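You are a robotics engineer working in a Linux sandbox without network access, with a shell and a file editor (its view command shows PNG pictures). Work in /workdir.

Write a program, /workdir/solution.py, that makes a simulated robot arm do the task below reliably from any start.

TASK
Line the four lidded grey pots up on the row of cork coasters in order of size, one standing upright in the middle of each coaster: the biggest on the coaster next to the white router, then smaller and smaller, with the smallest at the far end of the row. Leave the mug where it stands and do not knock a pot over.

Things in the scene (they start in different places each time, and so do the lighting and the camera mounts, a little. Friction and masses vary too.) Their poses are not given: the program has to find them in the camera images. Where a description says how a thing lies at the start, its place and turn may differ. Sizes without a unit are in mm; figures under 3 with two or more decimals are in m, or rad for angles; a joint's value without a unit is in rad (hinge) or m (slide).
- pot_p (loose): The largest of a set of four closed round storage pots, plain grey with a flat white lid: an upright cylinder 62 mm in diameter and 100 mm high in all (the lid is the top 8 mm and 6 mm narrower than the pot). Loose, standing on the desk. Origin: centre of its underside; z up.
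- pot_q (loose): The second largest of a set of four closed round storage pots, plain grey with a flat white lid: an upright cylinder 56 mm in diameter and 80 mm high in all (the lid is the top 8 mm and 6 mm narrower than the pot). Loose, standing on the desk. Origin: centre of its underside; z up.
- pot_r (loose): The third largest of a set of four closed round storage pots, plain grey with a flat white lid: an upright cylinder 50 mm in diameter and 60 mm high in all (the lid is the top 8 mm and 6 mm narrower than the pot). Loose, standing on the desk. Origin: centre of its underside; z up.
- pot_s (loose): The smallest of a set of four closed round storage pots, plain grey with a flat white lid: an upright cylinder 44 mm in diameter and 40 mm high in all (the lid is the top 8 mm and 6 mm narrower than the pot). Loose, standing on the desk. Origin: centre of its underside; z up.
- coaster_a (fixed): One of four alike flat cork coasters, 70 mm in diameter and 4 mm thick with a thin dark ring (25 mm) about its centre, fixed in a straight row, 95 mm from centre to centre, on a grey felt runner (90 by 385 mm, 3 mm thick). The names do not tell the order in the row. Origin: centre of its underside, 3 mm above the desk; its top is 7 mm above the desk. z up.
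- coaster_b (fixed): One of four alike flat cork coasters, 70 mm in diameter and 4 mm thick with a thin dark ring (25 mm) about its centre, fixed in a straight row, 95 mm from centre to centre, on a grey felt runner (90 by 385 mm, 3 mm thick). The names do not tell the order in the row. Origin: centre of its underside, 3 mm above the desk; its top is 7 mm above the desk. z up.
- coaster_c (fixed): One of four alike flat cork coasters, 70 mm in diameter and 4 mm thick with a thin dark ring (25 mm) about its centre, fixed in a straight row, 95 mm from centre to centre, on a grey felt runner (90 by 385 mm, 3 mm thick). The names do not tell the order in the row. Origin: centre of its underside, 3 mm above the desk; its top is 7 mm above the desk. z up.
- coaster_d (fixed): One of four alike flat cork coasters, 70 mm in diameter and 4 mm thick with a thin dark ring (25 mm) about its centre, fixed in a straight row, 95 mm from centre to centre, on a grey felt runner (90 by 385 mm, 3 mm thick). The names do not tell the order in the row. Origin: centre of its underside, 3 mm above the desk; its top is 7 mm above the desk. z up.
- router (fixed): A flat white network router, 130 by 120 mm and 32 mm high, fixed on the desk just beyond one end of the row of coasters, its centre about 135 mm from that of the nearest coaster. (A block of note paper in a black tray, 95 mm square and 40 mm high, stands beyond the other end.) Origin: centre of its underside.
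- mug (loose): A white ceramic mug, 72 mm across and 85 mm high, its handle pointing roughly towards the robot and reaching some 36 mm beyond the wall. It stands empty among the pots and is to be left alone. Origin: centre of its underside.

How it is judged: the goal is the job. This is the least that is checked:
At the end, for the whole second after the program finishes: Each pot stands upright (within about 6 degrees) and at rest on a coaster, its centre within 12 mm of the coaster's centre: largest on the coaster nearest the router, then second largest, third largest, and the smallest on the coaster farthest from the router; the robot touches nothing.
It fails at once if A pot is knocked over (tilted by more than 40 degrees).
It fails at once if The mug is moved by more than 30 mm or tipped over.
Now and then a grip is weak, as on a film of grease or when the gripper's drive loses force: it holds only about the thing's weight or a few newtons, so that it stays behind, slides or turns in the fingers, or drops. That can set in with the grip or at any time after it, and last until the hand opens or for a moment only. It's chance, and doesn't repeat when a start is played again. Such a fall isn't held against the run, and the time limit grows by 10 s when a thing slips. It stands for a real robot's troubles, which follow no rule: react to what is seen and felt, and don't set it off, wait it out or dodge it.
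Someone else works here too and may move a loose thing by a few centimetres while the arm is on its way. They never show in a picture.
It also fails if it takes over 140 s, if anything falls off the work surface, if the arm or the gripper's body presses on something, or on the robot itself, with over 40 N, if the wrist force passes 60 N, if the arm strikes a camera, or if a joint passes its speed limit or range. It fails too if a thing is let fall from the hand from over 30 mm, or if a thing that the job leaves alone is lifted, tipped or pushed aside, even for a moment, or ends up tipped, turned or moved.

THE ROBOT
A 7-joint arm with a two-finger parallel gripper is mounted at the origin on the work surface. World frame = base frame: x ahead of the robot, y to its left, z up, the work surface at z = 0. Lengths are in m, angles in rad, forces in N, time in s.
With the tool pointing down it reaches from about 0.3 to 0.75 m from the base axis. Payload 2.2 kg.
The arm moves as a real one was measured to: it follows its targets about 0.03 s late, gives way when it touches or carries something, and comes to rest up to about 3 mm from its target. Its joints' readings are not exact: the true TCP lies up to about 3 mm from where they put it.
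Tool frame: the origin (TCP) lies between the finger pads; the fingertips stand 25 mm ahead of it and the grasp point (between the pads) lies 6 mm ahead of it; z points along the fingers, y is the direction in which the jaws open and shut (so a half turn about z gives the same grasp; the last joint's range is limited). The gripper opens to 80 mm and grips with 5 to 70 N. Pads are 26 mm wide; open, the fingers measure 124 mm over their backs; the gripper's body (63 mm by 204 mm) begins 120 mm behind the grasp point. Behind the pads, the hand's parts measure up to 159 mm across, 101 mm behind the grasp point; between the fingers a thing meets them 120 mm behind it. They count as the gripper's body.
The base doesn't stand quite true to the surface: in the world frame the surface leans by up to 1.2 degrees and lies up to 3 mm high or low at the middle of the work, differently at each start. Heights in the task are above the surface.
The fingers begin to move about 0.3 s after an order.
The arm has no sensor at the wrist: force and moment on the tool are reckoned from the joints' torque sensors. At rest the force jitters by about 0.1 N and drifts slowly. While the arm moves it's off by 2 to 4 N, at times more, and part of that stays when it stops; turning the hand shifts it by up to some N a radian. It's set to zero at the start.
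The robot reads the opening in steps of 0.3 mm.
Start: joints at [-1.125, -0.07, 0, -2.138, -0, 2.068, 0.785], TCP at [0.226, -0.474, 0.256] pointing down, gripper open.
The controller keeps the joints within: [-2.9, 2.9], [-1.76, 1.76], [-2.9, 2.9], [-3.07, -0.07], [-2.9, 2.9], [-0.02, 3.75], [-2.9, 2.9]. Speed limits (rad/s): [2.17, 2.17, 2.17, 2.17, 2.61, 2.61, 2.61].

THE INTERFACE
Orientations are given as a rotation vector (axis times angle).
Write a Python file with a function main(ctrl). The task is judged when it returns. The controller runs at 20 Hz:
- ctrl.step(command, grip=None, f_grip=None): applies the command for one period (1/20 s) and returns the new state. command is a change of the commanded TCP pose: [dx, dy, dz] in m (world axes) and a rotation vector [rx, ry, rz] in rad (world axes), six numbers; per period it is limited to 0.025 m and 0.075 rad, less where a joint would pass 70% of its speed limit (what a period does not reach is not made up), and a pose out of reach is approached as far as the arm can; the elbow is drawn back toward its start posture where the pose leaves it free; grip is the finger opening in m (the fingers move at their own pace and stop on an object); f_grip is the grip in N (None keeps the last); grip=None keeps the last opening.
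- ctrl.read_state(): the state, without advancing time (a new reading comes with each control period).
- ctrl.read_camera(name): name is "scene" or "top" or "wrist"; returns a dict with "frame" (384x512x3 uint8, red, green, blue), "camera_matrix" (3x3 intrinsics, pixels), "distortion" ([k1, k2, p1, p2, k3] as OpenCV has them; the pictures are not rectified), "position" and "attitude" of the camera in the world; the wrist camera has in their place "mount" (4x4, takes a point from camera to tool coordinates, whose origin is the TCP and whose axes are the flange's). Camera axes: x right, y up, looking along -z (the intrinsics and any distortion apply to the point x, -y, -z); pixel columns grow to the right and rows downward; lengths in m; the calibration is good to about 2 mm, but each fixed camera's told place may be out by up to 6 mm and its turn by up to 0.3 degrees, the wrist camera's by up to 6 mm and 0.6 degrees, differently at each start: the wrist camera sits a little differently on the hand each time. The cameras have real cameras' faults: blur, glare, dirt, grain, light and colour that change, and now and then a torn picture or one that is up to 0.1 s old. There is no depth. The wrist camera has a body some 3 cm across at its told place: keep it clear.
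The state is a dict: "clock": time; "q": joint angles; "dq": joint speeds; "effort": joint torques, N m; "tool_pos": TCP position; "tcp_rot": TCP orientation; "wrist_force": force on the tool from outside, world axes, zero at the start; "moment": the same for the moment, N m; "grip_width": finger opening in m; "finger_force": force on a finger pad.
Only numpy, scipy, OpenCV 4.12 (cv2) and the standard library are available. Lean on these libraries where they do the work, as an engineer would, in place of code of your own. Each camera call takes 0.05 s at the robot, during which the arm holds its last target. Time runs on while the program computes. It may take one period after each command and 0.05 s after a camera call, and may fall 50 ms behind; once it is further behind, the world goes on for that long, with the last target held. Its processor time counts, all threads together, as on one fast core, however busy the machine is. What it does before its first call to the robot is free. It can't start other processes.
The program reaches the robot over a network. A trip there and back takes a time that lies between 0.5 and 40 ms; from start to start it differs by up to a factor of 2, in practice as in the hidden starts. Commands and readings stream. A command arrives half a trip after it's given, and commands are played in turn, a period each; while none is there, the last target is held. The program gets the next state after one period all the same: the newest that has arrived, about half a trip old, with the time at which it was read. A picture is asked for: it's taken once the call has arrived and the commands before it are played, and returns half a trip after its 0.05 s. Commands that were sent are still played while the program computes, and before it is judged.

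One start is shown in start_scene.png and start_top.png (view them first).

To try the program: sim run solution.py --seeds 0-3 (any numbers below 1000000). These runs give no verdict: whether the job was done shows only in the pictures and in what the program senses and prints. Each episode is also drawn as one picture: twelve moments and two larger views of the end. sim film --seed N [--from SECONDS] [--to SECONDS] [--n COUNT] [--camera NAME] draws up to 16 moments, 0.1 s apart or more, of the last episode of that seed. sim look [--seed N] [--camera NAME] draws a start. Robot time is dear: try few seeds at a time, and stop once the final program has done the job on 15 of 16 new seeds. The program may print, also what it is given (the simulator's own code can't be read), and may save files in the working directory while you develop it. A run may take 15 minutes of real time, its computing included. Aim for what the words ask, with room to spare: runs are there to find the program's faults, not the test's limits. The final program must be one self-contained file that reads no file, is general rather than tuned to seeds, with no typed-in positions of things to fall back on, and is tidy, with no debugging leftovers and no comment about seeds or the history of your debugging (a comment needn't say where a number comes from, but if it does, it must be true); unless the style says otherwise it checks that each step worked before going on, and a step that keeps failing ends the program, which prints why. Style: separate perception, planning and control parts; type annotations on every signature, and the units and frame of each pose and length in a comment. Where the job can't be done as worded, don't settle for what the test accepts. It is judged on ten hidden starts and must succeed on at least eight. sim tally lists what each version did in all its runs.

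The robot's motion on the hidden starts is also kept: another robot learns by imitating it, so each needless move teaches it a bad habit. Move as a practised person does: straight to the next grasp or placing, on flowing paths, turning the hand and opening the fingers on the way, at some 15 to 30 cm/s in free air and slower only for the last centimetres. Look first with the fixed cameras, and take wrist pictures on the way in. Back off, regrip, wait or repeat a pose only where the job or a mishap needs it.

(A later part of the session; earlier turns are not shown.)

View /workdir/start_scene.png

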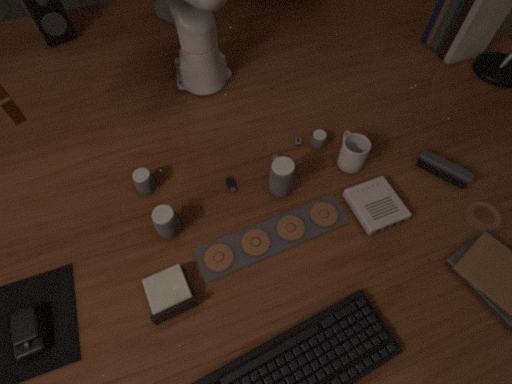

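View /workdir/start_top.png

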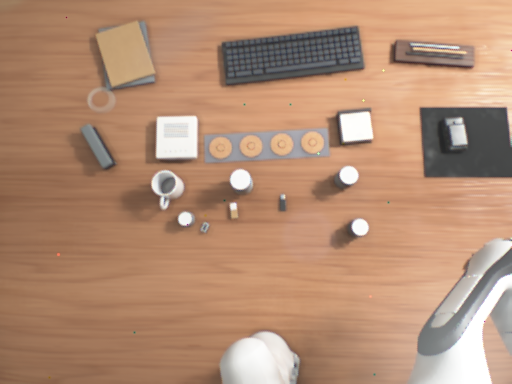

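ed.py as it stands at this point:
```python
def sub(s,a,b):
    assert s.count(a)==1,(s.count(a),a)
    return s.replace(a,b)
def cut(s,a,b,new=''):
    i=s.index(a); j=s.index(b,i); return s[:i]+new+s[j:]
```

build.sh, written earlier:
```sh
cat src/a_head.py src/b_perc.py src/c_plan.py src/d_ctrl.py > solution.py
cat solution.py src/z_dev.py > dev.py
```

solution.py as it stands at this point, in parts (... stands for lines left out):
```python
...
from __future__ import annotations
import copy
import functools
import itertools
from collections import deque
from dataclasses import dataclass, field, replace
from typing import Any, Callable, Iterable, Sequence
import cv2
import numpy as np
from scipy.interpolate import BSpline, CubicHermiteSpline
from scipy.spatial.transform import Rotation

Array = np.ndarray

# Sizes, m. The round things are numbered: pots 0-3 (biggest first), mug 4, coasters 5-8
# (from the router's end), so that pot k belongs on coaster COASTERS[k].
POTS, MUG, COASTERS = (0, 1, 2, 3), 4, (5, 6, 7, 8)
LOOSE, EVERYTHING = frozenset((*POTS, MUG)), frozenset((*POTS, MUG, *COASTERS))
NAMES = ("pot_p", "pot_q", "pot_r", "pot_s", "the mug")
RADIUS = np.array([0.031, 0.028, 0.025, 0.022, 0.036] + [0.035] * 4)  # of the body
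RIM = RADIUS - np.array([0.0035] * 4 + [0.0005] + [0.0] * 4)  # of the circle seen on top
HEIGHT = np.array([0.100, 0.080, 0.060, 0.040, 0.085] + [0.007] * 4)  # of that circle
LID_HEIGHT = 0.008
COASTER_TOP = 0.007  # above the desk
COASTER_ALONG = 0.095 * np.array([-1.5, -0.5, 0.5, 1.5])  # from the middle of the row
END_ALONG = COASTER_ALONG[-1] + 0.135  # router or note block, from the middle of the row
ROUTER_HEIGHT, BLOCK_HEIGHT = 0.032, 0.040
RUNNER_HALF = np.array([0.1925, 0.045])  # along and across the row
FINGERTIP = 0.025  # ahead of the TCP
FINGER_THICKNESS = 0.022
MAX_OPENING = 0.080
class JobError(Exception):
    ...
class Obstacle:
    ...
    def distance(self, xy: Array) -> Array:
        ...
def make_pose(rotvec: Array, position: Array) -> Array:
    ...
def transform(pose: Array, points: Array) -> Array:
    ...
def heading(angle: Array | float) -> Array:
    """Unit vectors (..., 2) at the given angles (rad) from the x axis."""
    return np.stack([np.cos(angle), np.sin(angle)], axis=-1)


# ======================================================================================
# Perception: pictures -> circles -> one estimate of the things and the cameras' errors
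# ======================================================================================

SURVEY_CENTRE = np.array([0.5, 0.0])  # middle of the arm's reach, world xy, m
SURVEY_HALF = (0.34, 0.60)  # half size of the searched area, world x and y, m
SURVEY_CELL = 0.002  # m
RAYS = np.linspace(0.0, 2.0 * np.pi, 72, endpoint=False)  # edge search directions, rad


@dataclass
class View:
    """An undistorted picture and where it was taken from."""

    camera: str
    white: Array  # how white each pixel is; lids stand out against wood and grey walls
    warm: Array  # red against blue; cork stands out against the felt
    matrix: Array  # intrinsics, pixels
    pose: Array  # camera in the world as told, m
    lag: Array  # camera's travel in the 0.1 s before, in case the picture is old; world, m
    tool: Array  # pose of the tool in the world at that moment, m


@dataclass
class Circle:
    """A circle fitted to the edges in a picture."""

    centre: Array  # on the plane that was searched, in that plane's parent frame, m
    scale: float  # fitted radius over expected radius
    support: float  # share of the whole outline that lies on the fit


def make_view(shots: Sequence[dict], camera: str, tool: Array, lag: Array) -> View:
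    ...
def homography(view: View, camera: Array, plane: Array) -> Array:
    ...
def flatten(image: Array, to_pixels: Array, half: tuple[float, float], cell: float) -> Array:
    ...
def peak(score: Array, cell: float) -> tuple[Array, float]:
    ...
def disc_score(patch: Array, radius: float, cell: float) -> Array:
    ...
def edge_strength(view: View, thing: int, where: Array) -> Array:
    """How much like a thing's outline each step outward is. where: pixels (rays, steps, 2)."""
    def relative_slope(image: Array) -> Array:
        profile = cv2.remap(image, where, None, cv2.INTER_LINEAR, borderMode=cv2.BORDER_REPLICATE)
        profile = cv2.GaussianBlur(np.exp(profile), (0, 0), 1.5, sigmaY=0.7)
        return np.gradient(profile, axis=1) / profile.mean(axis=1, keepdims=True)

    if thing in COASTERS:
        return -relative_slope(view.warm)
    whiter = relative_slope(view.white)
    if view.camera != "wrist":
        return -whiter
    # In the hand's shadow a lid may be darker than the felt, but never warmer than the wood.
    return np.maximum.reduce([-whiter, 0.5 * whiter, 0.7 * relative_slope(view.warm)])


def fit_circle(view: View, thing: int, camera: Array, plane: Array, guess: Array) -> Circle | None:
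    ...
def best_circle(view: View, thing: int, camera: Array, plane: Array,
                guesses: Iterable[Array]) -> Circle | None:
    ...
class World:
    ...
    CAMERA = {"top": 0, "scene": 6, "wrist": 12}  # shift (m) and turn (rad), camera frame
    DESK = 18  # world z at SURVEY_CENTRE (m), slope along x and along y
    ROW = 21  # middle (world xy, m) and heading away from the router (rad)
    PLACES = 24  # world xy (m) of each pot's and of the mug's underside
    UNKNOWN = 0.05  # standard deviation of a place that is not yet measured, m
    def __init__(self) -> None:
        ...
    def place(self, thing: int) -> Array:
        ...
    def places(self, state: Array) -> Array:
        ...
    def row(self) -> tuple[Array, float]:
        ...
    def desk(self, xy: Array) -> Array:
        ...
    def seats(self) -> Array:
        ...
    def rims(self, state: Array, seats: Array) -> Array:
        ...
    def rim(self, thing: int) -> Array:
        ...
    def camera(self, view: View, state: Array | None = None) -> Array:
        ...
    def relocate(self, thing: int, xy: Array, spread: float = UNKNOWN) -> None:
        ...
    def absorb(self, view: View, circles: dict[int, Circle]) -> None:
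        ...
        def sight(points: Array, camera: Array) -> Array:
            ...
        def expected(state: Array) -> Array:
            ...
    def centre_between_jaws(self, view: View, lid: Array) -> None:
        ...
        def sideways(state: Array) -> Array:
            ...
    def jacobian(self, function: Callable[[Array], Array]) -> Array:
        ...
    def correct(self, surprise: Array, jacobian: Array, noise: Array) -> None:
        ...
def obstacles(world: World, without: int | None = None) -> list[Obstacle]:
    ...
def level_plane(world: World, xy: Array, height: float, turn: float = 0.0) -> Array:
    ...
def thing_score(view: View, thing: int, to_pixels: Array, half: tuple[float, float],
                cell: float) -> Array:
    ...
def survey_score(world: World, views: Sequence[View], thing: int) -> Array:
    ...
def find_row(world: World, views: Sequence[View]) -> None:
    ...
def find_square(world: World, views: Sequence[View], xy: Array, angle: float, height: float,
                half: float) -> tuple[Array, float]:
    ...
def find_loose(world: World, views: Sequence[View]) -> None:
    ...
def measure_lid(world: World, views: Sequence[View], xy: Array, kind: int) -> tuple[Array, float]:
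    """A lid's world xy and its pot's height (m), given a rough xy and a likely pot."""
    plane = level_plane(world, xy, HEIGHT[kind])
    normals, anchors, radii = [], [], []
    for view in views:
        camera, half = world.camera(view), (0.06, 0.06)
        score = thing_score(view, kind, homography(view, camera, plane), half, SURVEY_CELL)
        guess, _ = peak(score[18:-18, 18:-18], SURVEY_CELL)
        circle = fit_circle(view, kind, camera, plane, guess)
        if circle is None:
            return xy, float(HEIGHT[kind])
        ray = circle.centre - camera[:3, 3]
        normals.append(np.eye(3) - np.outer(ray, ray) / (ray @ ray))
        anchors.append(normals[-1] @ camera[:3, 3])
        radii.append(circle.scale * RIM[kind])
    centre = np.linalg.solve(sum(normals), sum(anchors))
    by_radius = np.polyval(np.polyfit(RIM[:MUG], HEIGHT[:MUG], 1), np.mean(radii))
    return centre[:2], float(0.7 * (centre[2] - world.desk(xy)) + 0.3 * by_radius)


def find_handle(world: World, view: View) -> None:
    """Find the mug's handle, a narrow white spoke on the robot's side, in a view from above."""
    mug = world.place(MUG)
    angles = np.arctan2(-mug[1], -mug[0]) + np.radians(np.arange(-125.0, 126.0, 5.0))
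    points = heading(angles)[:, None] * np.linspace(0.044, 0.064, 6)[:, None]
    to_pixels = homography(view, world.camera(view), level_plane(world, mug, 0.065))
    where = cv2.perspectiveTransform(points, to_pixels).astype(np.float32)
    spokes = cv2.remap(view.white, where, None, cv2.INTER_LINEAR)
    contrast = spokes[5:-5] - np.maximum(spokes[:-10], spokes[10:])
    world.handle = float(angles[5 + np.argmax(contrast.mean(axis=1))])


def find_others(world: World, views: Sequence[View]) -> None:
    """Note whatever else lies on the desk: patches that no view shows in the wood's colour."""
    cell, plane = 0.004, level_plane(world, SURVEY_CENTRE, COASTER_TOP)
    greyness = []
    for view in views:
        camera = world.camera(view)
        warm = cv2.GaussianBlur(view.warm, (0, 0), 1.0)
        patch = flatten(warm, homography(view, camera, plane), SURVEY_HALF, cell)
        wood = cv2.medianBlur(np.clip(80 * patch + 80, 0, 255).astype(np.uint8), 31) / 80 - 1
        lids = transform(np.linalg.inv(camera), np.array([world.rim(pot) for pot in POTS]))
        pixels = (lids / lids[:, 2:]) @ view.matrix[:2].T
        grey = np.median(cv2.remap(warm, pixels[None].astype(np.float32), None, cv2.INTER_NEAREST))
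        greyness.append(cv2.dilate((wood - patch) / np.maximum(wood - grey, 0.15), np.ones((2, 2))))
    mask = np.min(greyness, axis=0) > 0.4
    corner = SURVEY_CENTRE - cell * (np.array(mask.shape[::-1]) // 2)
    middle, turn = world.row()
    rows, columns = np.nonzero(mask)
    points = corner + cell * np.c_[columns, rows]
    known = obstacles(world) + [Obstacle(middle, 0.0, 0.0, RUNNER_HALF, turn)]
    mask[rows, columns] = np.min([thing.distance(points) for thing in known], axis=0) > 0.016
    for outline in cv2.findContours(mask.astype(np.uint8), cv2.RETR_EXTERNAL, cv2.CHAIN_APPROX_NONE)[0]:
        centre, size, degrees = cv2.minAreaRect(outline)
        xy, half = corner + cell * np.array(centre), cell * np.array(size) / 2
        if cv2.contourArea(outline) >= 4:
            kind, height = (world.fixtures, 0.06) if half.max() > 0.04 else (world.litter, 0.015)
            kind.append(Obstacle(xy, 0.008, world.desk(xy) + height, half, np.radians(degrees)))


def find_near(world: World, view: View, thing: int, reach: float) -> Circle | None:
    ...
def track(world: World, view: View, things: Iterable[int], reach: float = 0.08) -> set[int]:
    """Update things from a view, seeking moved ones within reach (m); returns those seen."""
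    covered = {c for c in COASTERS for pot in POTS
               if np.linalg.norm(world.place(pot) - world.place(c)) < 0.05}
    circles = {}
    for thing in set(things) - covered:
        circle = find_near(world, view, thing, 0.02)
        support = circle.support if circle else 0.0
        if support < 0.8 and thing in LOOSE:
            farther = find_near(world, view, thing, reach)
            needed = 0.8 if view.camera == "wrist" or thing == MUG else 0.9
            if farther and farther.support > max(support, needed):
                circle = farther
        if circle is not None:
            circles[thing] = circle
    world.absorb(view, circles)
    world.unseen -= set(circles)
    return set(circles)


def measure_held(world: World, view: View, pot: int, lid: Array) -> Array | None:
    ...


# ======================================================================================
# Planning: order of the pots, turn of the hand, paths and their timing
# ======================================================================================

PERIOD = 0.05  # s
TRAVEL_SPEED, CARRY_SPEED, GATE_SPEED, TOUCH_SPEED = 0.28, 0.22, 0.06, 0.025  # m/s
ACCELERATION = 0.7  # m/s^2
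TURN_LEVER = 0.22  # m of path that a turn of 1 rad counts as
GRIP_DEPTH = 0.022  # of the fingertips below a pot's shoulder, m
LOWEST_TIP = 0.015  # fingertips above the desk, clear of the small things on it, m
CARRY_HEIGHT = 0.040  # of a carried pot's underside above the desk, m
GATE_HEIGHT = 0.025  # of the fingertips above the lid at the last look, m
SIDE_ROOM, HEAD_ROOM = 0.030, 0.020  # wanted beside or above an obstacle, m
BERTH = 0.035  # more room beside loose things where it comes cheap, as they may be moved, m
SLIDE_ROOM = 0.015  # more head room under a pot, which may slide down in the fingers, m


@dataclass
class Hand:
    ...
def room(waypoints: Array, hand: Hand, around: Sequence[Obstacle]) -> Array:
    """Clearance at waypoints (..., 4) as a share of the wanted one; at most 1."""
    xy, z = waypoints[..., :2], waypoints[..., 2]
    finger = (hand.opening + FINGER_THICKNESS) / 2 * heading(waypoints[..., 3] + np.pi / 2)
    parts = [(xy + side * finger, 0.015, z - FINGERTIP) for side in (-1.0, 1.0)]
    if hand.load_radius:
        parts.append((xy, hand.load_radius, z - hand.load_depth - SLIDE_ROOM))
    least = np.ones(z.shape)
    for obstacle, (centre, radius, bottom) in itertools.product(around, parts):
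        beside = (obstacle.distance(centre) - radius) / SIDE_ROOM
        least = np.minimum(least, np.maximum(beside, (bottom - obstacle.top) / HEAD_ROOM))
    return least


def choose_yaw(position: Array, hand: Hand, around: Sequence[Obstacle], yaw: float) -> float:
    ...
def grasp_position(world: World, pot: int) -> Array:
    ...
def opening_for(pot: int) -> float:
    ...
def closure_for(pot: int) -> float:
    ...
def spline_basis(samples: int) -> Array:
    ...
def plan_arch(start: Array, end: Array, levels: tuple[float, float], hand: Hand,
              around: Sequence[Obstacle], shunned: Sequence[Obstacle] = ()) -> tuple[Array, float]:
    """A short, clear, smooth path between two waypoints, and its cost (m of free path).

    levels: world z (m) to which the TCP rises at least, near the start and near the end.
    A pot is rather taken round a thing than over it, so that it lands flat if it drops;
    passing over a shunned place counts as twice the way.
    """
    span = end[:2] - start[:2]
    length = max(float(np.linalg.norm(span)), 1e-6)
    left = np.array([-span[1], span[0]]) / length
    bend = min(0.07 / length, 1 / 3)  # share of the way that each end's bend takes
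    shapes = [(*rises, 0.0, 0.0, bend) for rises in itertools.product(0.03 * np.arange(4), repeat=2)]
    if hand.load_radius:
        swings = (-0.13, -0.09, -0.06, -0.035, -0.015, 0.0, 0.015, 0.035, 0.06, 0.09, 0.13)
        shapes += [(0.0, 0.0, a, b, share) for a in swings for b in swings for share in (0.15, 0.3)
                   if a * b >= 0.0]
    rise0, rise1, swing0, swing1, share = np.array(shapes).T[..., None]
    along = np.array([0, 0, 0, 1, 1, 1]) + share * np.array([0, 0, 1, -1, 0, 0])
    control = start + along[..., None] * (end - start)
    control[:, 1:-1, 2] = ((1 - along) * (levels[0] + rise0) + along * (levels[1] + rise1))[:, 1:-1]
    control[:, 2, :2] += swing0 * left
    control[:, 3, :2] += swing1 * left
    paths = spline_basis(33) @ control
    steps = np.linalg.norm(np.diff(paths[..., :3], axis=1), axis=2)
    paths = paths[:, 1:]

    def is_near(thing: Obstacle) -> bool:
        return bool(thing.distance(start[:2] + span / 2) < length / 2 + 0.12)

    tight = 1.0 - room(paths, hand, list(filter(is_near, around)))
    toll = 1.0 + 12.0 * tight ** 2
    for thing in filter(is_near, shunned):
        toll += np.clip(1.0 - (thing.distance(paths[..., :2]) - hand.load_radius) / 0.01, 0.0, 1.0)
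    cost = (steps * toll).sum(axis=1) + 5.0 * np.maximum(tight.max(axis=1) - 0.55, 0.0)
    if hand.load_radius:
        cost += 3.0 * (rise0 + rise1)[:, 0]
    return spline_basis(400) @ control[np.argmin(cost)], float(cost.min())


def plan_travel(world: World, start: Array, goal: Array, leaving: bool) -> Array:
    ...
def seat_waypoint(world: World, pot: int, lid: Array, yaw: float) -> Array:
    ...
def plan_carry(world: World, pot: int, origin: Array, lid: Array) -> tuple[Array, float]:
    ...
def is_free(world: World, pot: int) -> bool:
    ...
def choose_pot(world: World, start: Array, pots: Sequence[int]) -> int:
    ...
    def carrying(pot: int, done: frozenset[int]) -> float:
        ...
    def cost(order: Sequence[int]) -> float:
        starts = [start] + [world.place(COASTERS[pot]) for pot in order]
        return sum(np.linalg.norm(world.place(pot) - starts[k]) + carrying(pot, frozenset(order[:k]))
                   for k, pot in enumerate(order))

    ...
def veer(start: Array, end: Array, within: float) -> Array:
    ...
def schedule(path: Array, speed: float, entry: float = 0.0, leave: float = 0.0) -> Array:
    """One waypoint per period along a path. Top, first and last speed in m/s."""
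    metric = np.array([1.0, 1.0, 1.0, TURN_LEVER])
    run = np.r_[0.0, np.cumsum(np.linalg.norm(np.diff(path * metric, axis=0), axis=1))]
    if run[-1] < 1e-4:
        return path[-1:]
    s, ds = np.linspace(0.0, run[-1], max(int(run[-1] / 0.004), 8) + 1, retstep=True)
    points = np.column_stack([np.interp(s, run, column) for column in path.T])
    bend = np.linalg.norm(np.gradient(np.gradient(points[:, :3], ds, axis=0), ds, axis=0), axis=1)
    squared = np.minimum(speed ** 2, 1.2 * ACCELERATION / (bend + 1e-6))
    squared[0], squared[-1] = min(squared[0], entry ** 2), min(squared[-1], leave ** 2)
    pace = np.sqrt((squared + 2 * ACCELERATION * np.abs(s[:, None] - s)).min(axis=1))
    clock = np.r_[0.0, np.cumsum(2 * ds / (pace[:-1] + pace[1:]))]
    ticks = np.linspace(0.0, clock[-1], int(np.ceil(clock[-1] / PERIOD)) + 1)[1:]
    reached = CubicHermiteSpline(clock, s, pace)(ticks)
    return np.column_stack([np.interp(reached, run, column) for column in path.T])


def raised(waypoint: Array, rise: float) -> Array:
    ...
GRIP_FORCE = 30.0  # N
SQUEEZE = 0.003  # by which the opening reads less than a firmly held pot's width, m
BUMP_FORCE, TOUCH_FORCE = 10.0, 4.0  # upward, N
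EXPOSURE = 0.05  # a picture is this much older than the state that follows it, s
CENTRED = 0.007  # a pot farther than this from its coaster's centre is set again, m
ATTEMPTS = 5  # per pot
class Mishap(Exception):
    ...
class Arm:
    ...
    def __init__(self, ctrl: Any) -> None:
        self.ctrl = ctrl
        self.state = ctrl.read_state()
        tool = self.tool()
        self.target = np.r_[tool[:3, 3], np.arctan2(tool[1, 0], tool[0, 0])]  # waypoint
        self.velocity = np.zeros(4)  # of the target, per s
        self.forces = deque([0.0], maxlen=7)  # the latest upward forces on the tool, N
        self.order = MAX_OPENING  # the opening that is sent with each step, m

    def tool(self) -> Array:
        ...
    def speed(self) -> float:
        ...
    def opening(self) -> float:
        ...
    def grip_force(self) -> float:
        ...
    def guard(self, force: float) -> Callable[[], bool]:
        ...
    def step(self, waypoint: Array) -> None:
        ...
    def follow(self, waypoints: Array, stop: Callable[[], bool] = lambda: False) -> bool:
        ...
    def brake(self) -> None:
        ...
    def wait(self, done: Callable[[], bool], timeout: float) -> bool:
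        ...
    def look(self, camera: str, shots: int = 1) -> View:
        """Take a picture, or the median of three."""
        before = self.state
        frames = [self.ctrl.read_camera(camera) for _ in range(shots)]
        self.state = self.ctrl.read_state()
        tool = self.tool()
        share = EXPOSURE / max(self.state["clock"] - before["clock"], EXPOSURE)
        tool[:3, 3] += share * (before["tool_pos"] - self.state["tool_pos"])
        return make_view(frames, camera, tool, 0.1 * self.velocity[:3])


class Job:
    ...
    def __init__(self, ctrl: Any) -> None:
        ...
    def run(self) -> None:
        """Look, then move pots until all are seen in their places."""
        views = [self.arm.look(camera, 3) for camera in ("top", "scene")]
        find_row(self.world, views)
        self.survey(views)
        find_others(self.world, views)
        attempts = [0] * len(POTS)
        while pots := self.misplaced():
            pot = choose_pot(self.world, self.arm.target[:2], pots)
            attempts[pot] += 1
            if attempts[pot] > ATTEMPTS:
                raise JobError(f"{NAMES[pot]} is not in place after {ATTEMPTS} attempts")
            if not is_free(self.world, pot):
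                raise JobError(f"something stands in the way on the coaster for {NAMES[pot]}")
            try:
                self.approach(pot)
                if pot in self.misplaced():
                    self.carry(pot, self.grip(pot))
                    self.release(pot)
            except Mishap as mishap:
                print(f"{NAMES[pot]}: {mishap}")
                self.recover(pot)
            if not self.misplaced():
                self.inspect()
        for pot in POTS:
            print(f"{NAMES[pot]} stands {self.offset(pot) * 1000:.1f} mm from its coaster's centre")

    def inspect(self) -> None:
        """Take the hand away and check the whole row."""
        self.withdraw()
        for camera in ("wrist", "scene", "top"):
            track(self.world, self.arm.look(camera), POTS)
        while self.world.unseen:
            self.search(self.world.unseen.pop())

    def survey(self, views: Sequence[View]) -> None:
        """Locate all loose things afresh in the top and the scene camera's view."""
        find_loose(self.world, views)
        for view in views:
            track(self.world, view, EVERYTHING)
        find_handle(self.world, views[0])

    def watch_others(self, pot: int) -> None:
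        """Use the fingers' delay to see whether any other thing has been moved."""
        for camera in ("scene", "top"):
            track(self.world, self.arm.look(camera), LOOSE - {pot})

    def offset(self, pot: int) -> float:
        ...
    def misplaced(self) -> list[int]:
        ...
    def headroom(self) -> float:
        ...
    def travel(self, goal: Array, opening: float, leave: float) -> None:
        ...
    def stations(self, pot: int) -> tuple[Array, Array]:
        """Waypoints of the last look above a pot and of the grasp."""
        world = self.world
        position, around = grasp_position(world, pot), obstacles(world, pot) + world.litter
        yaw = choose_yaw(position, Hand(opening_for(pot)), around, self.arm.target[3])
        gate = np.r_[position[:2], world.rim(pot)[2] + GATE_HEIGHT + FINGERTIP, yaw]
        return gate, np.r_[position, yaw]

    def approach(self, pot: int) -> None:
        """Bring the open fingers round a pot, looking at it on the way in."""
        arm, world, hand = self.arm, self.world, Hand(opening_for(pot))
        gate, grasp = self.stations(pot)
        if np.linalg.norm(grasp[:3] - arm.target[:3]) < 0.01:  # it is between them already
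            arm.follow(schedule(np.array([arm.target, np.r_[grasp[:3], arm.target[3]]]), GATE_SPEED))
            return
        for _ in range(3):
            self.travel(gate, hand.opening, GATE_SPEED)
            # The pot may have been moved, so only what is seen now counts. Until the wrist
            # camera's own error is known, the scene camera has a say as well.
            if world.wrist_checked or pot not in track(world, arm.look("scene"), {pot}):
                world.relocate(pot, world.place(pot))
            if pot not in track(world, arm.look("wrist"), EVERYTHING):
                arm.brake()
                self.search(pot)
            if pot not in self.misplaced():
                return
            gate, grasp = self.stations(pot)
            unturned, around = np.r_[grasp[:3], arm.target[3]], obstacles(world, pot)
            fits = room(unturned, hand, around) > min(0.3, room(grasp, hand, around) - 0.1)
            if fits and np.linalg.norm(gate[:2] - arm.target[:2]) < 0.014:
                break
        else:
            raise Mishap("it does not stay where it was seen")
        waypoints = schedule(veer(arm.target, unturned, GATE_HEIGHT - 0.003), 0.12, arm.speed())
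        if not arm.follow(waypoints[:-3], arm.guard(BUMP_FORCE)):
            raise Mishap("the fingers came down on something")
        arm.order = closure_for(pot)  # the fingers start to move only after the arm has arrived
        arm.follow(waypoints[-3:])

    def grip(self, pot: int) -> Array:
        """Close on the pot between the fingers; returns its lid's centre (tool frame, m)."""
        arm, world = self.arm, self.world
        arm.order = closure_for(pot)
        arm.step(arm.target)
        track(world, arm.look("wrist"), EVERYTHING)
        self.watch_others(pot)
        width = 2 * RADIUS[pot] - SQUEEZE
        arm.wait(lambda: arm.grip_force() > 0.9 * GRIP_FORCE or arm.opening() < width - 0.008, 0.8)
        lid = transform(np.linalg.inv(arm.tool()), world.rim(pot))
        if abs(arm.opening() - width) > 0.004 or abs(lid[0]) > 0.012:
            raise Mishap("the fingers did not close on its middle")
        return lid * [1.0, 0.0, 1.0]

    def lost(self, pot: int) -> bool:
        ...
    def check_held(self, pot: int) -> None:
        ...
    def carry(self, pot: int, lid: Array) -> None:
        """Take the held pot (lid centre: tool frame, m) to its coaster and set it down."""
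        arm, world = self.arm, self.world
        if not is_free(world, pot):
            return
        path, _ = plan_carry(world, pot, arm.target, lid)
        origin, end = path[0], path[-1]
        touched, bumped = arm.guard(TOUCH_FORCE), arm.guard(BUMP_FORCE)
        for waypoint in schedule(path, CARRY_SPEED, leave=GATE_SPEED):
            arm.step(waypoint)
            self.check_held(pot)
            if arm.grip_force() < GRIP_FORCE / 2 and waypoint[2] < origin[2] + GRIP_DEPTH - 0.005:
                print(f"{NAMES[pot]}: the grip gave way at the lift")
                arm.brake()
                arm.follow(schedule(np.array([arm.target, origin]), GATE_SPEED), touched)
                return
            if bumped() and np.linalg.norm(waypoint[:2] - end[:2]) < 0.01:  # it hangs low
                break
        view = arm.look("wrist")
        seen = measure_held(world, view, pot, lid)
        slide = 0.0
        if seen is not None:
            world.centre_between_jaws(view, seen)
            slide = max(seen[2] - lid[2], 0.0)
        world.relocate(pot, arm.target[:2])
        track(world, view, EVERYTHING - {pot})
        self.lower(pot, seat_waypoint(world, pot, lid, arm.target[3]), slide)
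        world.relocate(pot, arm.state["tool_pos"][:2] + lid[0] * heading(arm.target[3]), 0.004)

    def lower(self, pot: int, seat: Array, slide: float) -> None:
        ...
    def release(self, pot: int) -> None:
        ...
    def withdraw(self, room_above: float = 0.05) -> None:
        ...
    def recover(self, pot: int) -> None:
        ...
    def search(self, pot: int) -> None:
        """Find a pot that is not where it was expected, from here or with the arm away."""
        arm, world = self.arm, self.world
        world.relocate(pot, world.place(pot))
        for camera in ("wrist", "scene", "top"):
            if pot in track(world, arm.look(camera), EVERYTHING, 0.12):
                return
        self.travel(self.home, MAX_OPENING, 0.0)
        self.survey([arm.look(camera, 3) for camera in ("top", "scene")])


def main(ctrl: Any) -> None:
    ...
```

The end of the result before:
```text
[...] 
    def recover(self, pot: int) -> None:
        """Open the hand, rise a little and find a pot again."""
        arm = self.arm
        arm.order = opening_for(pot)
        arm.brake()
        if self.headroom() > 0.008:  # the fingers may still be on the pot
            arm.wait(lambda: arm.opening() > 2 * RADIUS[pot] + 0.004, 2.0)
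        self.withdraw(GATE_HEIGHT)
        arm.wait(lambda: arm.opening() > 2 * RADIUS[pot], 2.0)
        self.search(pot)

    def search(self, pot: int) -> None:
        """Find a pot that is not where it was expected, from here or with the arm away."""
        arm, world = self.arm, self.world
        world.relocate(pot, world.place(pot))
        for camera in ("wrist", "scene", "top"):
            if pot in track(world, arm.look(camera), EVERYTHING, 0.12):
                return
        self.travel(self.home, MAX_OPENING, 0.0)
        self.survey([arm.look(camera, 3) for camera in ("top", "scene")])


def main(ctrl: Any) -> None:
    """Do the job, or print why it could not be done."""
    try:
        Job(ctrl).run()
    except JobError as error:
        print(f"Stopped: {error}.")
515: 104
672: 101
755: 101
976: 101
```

```bash
cd /workdir; cat > t5.py <<'E'
import pickle,glob,numpy as np,types,sys
np.set_printoptions(precision=1,suppress=True,linewidth=200)
src=open('solution.py').read().replace("    by_radius = ","    print('%d: h%.0f r%.1f/%.1f u%.2f |'%(kind,1000*(centre[2]-world.desk(xy)),radii[0]*1e3,radii[1]*1e3,circle.support),end=' ')\n    by_radius = ")
M=types.ModuleType('M'); sys.modules['M']=M; exec(src,M.__dict__)
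mx=np.zeros(3)
for f in sorted(glob.glob('data/p*.pkl')+glob.glob('data/r_*.pkl')):
    d=pickle.load(open(f,'rb'))
    if isinstance(d,list):
        tgt=d[0][1]['tool_pos'].copy()
        for l in d:
            if l[0]=='step': tgt+=l[2][:3]
            if l[0]=='state': mx=np.maximum(mx,np.abs(l[1]['tool_pos']-tgt))
        c=[l[2] for l in d if l[0]=='cam']; d={'top':c[:3],'scene':c[3:6]}
    V=[M.make_view(d[n],n,np.eye(4),np.zeros(3)) for n in ['top','scene']]
    w=M.World(); M.find_row(w,V); print(f[5:12],end=' '); M.find_loose(w,V); print('rmax %.3f'%np.linalg.norm(w.places(w.state),axis=1).max())
print(mx*1000)
E
python3 t5.py
```

```text
p0_865. 3: h52 r19.9/19.2 u1.00 | 0: h115 r28.8/28.2 u0.99 | 1: h97 r25.2/25.4 u1.00 | 1: h81 r22.3/21.8 u0.92 | rmax 0.675
p_25988 1: h78 r26.2/24.6 u1.00 | 3: h40 r20.6/19.1 u1.00 | 0: h102 r29.5/27.7 u0.96 | 1: h65 r23.1/21.9 u0.98 | rmax 0.712
p_27498 1: h75 r26.2/24.6 u1.00 | 3: h33 r20.3/18.7 u1.00 | 0: h97 r29.1/27.7 u0.99 | 2: h57 r23.0/22.0 u0.99 | rmax 0.664
p_28124 2: h59 r22.6/21.4 u1.00 | 1: h87 r26.0/24.6 u0.96 | 2: h51 r19.6/18.6 u0.96 | 0: h109 r28.7/27.8 u0.92 | rmax 0.637
p_28436 1: h74 r26.9/24.7 u1.00 | 2: h52 r23.7/21.5 u1.00 | 2: h48 r21.3/18.4 u0.90 | 0: h99 r30.6/28.3 u1.00 | rmax 0.705
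p_28896 1: h83 r25.9/25.1 u1.00 | 3: h41 r20.3/19.3 u1.00 | 0: h104 r29.1/28.3 u1.00 | 2: h65 r22.8/22.2 u1.00 | rmax 0.620
p_29353 3: h25 r21.1/18.9 u1.00 | 0: h90 r29.4/28.2 u1.00 | 2: h46 r24.1/21.8 u1.00 | 1: h69 r27.0/24.3 u1.00 | rmax 0.659
p_31411 0: h92 r28.5/28.0 u1.00 | 2: h51 r22.4/21.9 u0.93 | 3: h29 r19.4/19.0 u0.94 | 1: h71 r25.4/24.9 u0.92 | rmax 0.657
p_32784 3: h41 r19.9/19.3 u0.97 | 0: h99 r28.8/28.4 u0.97 | 1: h79 r25.8/25.3 u0.93 | 2: h59 r22.9/22.2 u0.95 | rmax 0.646
r_25988 1: h78 r26.2/24.6 u1.00 | 3: h40 r20.6/19.1 u1.00 | 0: h102 r29.5/27.7 u0.96 | 1: h65 r23.1/21.9 u0.98 | rmax 0.712
r_27498 1: h75 r26.2/24.6 u1.00 | 3: h33 r20.3/18.7 u1.00 | 0: h97 r29.1/27.7 u0.99 | 2: h57 r23.0/22.0 u0.99 | rmax 0.664
r_28124 2: h59 r22.6/21.4 u1.00 | 1: h87 r26.0/24.6 u0.96 | 2: h51 r19.6/18.6 u0.96 | 0: h109 r28.7/27.8 u0.92 | rmax 0.637
r_28436 1: h74 r26.9/24.7 u1.00 | 2: h52 r23.7/21.5 u1.00 | 2: h48 r21.3/18.4 u0.90 | 0: h99 r30.6/28.3 u1.00 | rmax 0.705
r_28896 1: h83 r25.9/25.1 u1.00 | 3: h41 r20.3/19.3 u1.00 | 0: h104 r29.1/28.3 u1.00 | 2: h65 r22.8/22.2 u1.00 | rmax 0.620
r_29188 3: h52 r19.9/19.2 u1.00 | 0: h115 r28.8/28.2 u0.99 | 1: h97 r25.2/25.4 u1.00 | 1: h81 r22.3/21.8 u0.92 | rmax 0.675
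r_29353 3: h25 r21.1/18.9 u1.00 | 0: h90 r29.4/28.2 u1.00 | 2: h46 r24.1/21.8 u1.00 | 1: h69 r27.0/24.3 u1.00 | rmax 0.659
r_30027 0: h91 r26.2/24.2 u1.00 | 2: h52 r21.3/18.4 u1.00 | 0: h110 r29.2/28.0 u0.96 | 1: h72 r24.4/21.2 u1.00 | rmax 0.682
r_31411 0: h92 r28.5/28.0 u1.00 | 2: h51 r22.4/21.9 u0.93 | 3: h29 r19.4/19.0 u0.94 | 1: h71 r25.4/24.9 u0.92 | rmax 0.657
r_32698 1: h80 r26.0/25.2 u1.00 | 0: h96 r29.2/27.8 u1.00 | 2: h61 r23.4/22.4 u0.98 | 2: h44 r19.5/18.5 u0.97 | rmax 0.603
r_32784 3: h41 r19.9/19.3 u0.97 | 0: h99 r28.8/28.4 u0.97 | 1: h79 r25.8/25.3 u0.93 | 2: h59 r22.9/22.2 u0.95 | rmax 0.646
[3.3 3.5 6.1]
```

```bash
cd /workdir; python3 - <<'E'
from ed import *
s=open('src/b_perc.py').read()
s=cut(s,"        if circle is None:\n            return xy, float(HEIGHT","def find_handle",'''        if circle is not None and circle.support > 0.6:
            ray = circle.centre - camera[:3, 3]
            normals.append(np.eye(3) - np.outer(ray, ray) / (ray @ ray))
            anchors.append(normals[-1] @ camera[:3, 3])
            radii.append(circle.scale * RIM[kind])
    if not radii:
        raise JobError("a pot's size cannot be made out")
    by_radius = float(np.polyval(np.polyfit(RIM[:MUG], HEIGHT[:MUG], 1), np.mean(radii)))
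    if len(radii) == 1:
        return xy, by_radius
    centre = np.linalg.solve(sum(normals), sum(anchors))  # where the lines of sight meet
    return centre[:2], 0.7 * by_radius + 0.3 * float(centre[2] - world.desk(xy))


''')
s=sub(s,"""    for outline in cv2.findContours(mask.astype(np.uint8), cv2.RETR_EXTERNAL, cv2.CHAIN_APPROX_NONE)[0]:
""","""    outlines, _ = cv2.findContours(mask.astype(np.uint8), cv2.RETR_EXTERNAL, cv2.CHAIN_APPROX_NONE)
    for outline in outlines:
""")
s=sub(s,"            kind, height = (world.fixtures","            # Their heights are not measured: long things count as 60 mm tall, others as 15 mm.\n            kind, height = (world.fixtures")
s=sub(s,"    router","    router") if False else s
s=sub(s,"    pose: Array  # camera in the world as told, m","    pose: Array  # of the camera in the world as told, m")
s=sub(s,"    centre: Array  # on the plane that was searched, in that plane's parent frame, m","    centre: Array  # on the searched plane, in the frame its pose was given in, m")
s=sub(s,"    support: float  # share of the whole outline that lies on the fit","    support: float  # weighted share of the outline that lies on the fit")
s=sub(s,'"""Update things from a view, seeking','"""Update things from a view, seeking')
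s=sub(s,"        return -relative_slope(view.warm)","        return -relative_slope(view.warm)")
s=sub(s,"    # In the hand's shadow a lid may be darker than the felt, but never warmer than the wood.","    # In the hand's shadow a lid may be darker than the felt, and only greyer than the wood.")
open('src/b_perc.py','w').write(s)

s=open('src/a_head.py').read()
s=sub(s,'NAMES = ("pot_p", "pot_q", "pot_r", "pot_s", "the mug")','NAMES = ("pot_p", "pot_q", "pot_r", "pot_s")')
s=sub(s,"# Sizes, m. The round","# Sizes, m. The round")
s=sub(s,"RIM = RADIUS - np.array([0.0035] * 4 + [0.0005] + [0.0] * 4)  # of the circle seen on top","RIM = RADIUS - np.array([0.0035] * 4 + [0.0005] + [0.0] * 4)  # radius of the circle seen on top")
s=sub(s,"+ [0.007] * 4)  # of that circle","+ [0.007] * 4)  # of that circle")
open('src/a_head.py','w').write(s)

s=open('src/c_plan.py').read()
s=sub(s,"    squared = np.minimum(speed ** 2, 1.2","""    # The elbow has to turn ever faster as the arm straightens.
    by_reach = np.interp(np.hypot(points[:, 0], points[:, 1]), (0.62, 0.76), (TRAVEL_SPEED, 0.15))
    squared = np.minimum(np.minimum(speed, by_reach) ** 2, 1.2""")
s=sub(s,"    shapes = [(*rises, 0.0, 0.0, bend) for rises in itertools.product(0.03 * np.arange(4), repeat=2)]\n",
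"    rises = (0.0, 0.03, 0.06, 0.09)  # above the levels, m\n    shapes = [(a, b, 0.0, 0.0, bend) for a in rises for b in rises]\n")
s=sub(s,"    if hand.load_radius:\n        swings","    if hand.load_radius:  # also try swinging out to the left (m) at either bend\n        swings")
s=sub(s,"""        return sum(np.linalg.norm(world.place(pot) - starts[k]) + carrying(pot, frozenset(order[:k]))
                   for k, pot in enumerate(order))""","""        return sum(np.linalg.norm(world.place(pot) - starts[k])
                   + carrying(pot, frozenset(order[:k])) for k, pot in enumerate(order))""")
s=sub(s,"TRAVEL_SPEED, CARRY_SPEED, GATE_SPEED, TOUCH_SPEED = 0.28, 0.22, 0.06, 0.025  # m/s\n",
"TRAVEL_SPEED, CARRY_SPEED = 0.28, 0.22  # in free air, m/s\nDESCENT_SPEED = 0.12  # of the fingers down a pot's sides, m/s\nGATE_SPEED = 0.06  # at a gate: the point of the last look above a pot or a coaster, m/s\nTOUCH_SPEED = 0.025  # when feeling for the coaster, m/s\n")
s=sub(s,"above the lid at the last look, m","above the lid at a pot's gate, m")
open('src/c_plan.py','w').write(s)

s=open('src/d_ctrl.py').read()
s=sub(s,"""        tool = self.tool()
        share = EXPOSURE""","""        shortfall = self.state["tool_pos"] - self.target[:3]
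        self.target[:3] += np.where(np.abs(shortfall) > ASTRAY, shortfall, 0.0)
        tool = self.tool()
        share = EXPOSURE""")
s=sub(s,'"""Take a picture, or the median of three."""','"""Take a picture, or the median of three; the pause also shows where the arm got to."""')
s=sub(s,"CENTRED = ","ASTRAY = (0.006, 0.006, 0.012)  # off the target by more, a command was cut short; world, m\nCENTRED = ")
s=cut(s,"        views = [self.arm.look(camera, 3) for camera in (\"top\", \"scene\")]\n        find_row","        attempts = [0]","        self.survey(first=True)\n")
s=cut(s,"    def survey(","    def watch_others",'''    def survey(self, first: bool = False) -> None:
        """Locate the loose things with the fixed cameras; at first the fixed things too."""
        world = self.world
        for tries_left in reversed(range(3)):
            top, scene = views = [self.arm.look(camera, 3) for camera in ("top", "scene")]
            try:
                if first:
                    find_row(world, views)
                find_loose(world, views)
                break
            except JobError:
                if not tries_left:
                    raise
        track(world, top, EVERYTHING)
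        track(world, scene, EVERYTHING)
        find_handle(world, top)
        if first:
            find_others(world, views)

''')
s=sub(s,'        self.survey([arm.look(camera, 3) for camera in ("top", "scene")])','        self.survey()')
s=sub(s,"""            arm.follow(schedule(np.array([arm.target, np.r_[grasp[:3], arm.target[3]]]), GATE_SPEED))
""","""            arm.follow(schedule(np.array([arm.target, np.r_[grasp[:3], arm.target[3]]]),
                                GATE_SPEED))
""")
s=sub(s,"        waypoints = schedule(veer(arm.target, unturned, GATE_HEIGHT - 0.003), 0.12, arm.speed())","        path = veer(arm.target, unturned, GATE_HEIGHT - 0.003)\n        waypoints = schedule(path, DESCENT_SPEED, arm.speed())")
s=sub(s,"        arm.wait(lambda: arm.grip_force() > 0.9 * GRIP_FORCE or arm.opening() < width - 0.008, 0.8)\n",
"        arm.wait(lambda: arm.opening() < width + 0.004, 1.5)\n        arm.wait(lambda: arm.grip_force() > 0.9 * GRIP_FORCE, 0.12)\n")
s=sub(s,"Waypoints of the last look above a pot and of the grasp.","Waypoints of the gate above a pot and of the grasp.")
s=sub(s,'"""Take the held pot (lid centre: tool frame, m) to its coaster and set it down."""','''"""Take the held pot (lid centre: tool frame, m) to its coaster and set it down.

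        If the coaster is blocked or the grip fails at the lift, it is left where it stood.
        """''')
open('src/d_ctrl.py','w').write(s)
E
sh build.sh; awk 'length>100{print FNR": "length}' solution.py; python3 t3.py | cut -c1-20 | tr '\n' ' '; sim run solution.py --seeds 100-103
```

```text
[9, 9] 4 8 0.42 | 3  [9, 9] 5 8 0.41 | 1  [9, 9] 4 10 0.40 | 2 [9, 9] 5 8 0.42 | 3  [9, 9] 5 10 0.41 | 3 [8, 9] 5 9 0.41 | 1  [9, 9] 5 10 0.43 | 0 [9, 9] 4 8 0.41 | 0  [9, 9] 4 9 0.41 | 0  seed 100: ran (28.12 s, 0.82 s of it while the program computed)
  peaks (forces smoothed over 0.04 s; joint_speed as a share of its limit): {'wrist_N': 9.9, 'joint_speed': 0.41}
  printed:
    pot_p stands 3.6 mm from its coaster's centre
    pot_q stands 2.2 mm from its coaster's centre
    pot_r stands 3.4 mm from its coaster's centre
    pot_s stands 0.6 mm from its coaster's centre
seed 101: ran (26.9 s, 0.68 s of it while the program computed)
  peaks (forces smoothed over 0.04 s; joint_speed as a share of its limit): {'wrist_N': 9.41, 'joint_speed': 0.4}
  printed:
    pot_p stands 1.5 mm from its coaster's centre
    pot_q stands 2.0 mm from its coaster's centre
    pot_r stands 1.6 mm from its coaster's centre
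    pot_s stands 0.0 mm from its coaster's centre
seed 102: ran (25.51 s, 0.64 s of it while the program computed)
  peaks (forces smoothed over 0.04 s; joint_speed as a share of its limit): {'wrist_N': 9.21, 'joint_speed': 0.44}; upsets: ['pot_p was moved 26 mm at 4.2 s']
  printed:
    pot_p stands 1.6 mm from its coaster's centre
    pot_q stands 1.6 mm from its coaster's centre
    pot_r stands 0.6 mm from its coaster's centre
    pot_s stands 0.5 mm from its coaster's centre
seed 103: ran (26.76 s, 0.6 s of it while the program computed)
  peaks (forces smoothed over 0.04 s; joint_speed as a share of its limit): {'wrist_N': 7.91, 'joint_speed': 0.4}; upsets: ['pot_p was moved 18 mm at 5.5 s']
  printed:
    pot_p stands 2.7 mm from its coaster's centre
    pot_q stands 1.3 mm from its coaster's centre
    pot_r stands 1.3 mm from its coaster's centre
    pot_s stands 1.3 mm from its coaster's centre
seed 100 drawn, picture: /workdir/pics/film_25_100.png
seed 101 drawn, picture: /workdir/pics/film_25_101.png
seed 102 drawn, picture: /workdir/pics/film_25_102.png
seed 103 drawn, picture: /workdir/pics/film_25_103.png
4 run
```

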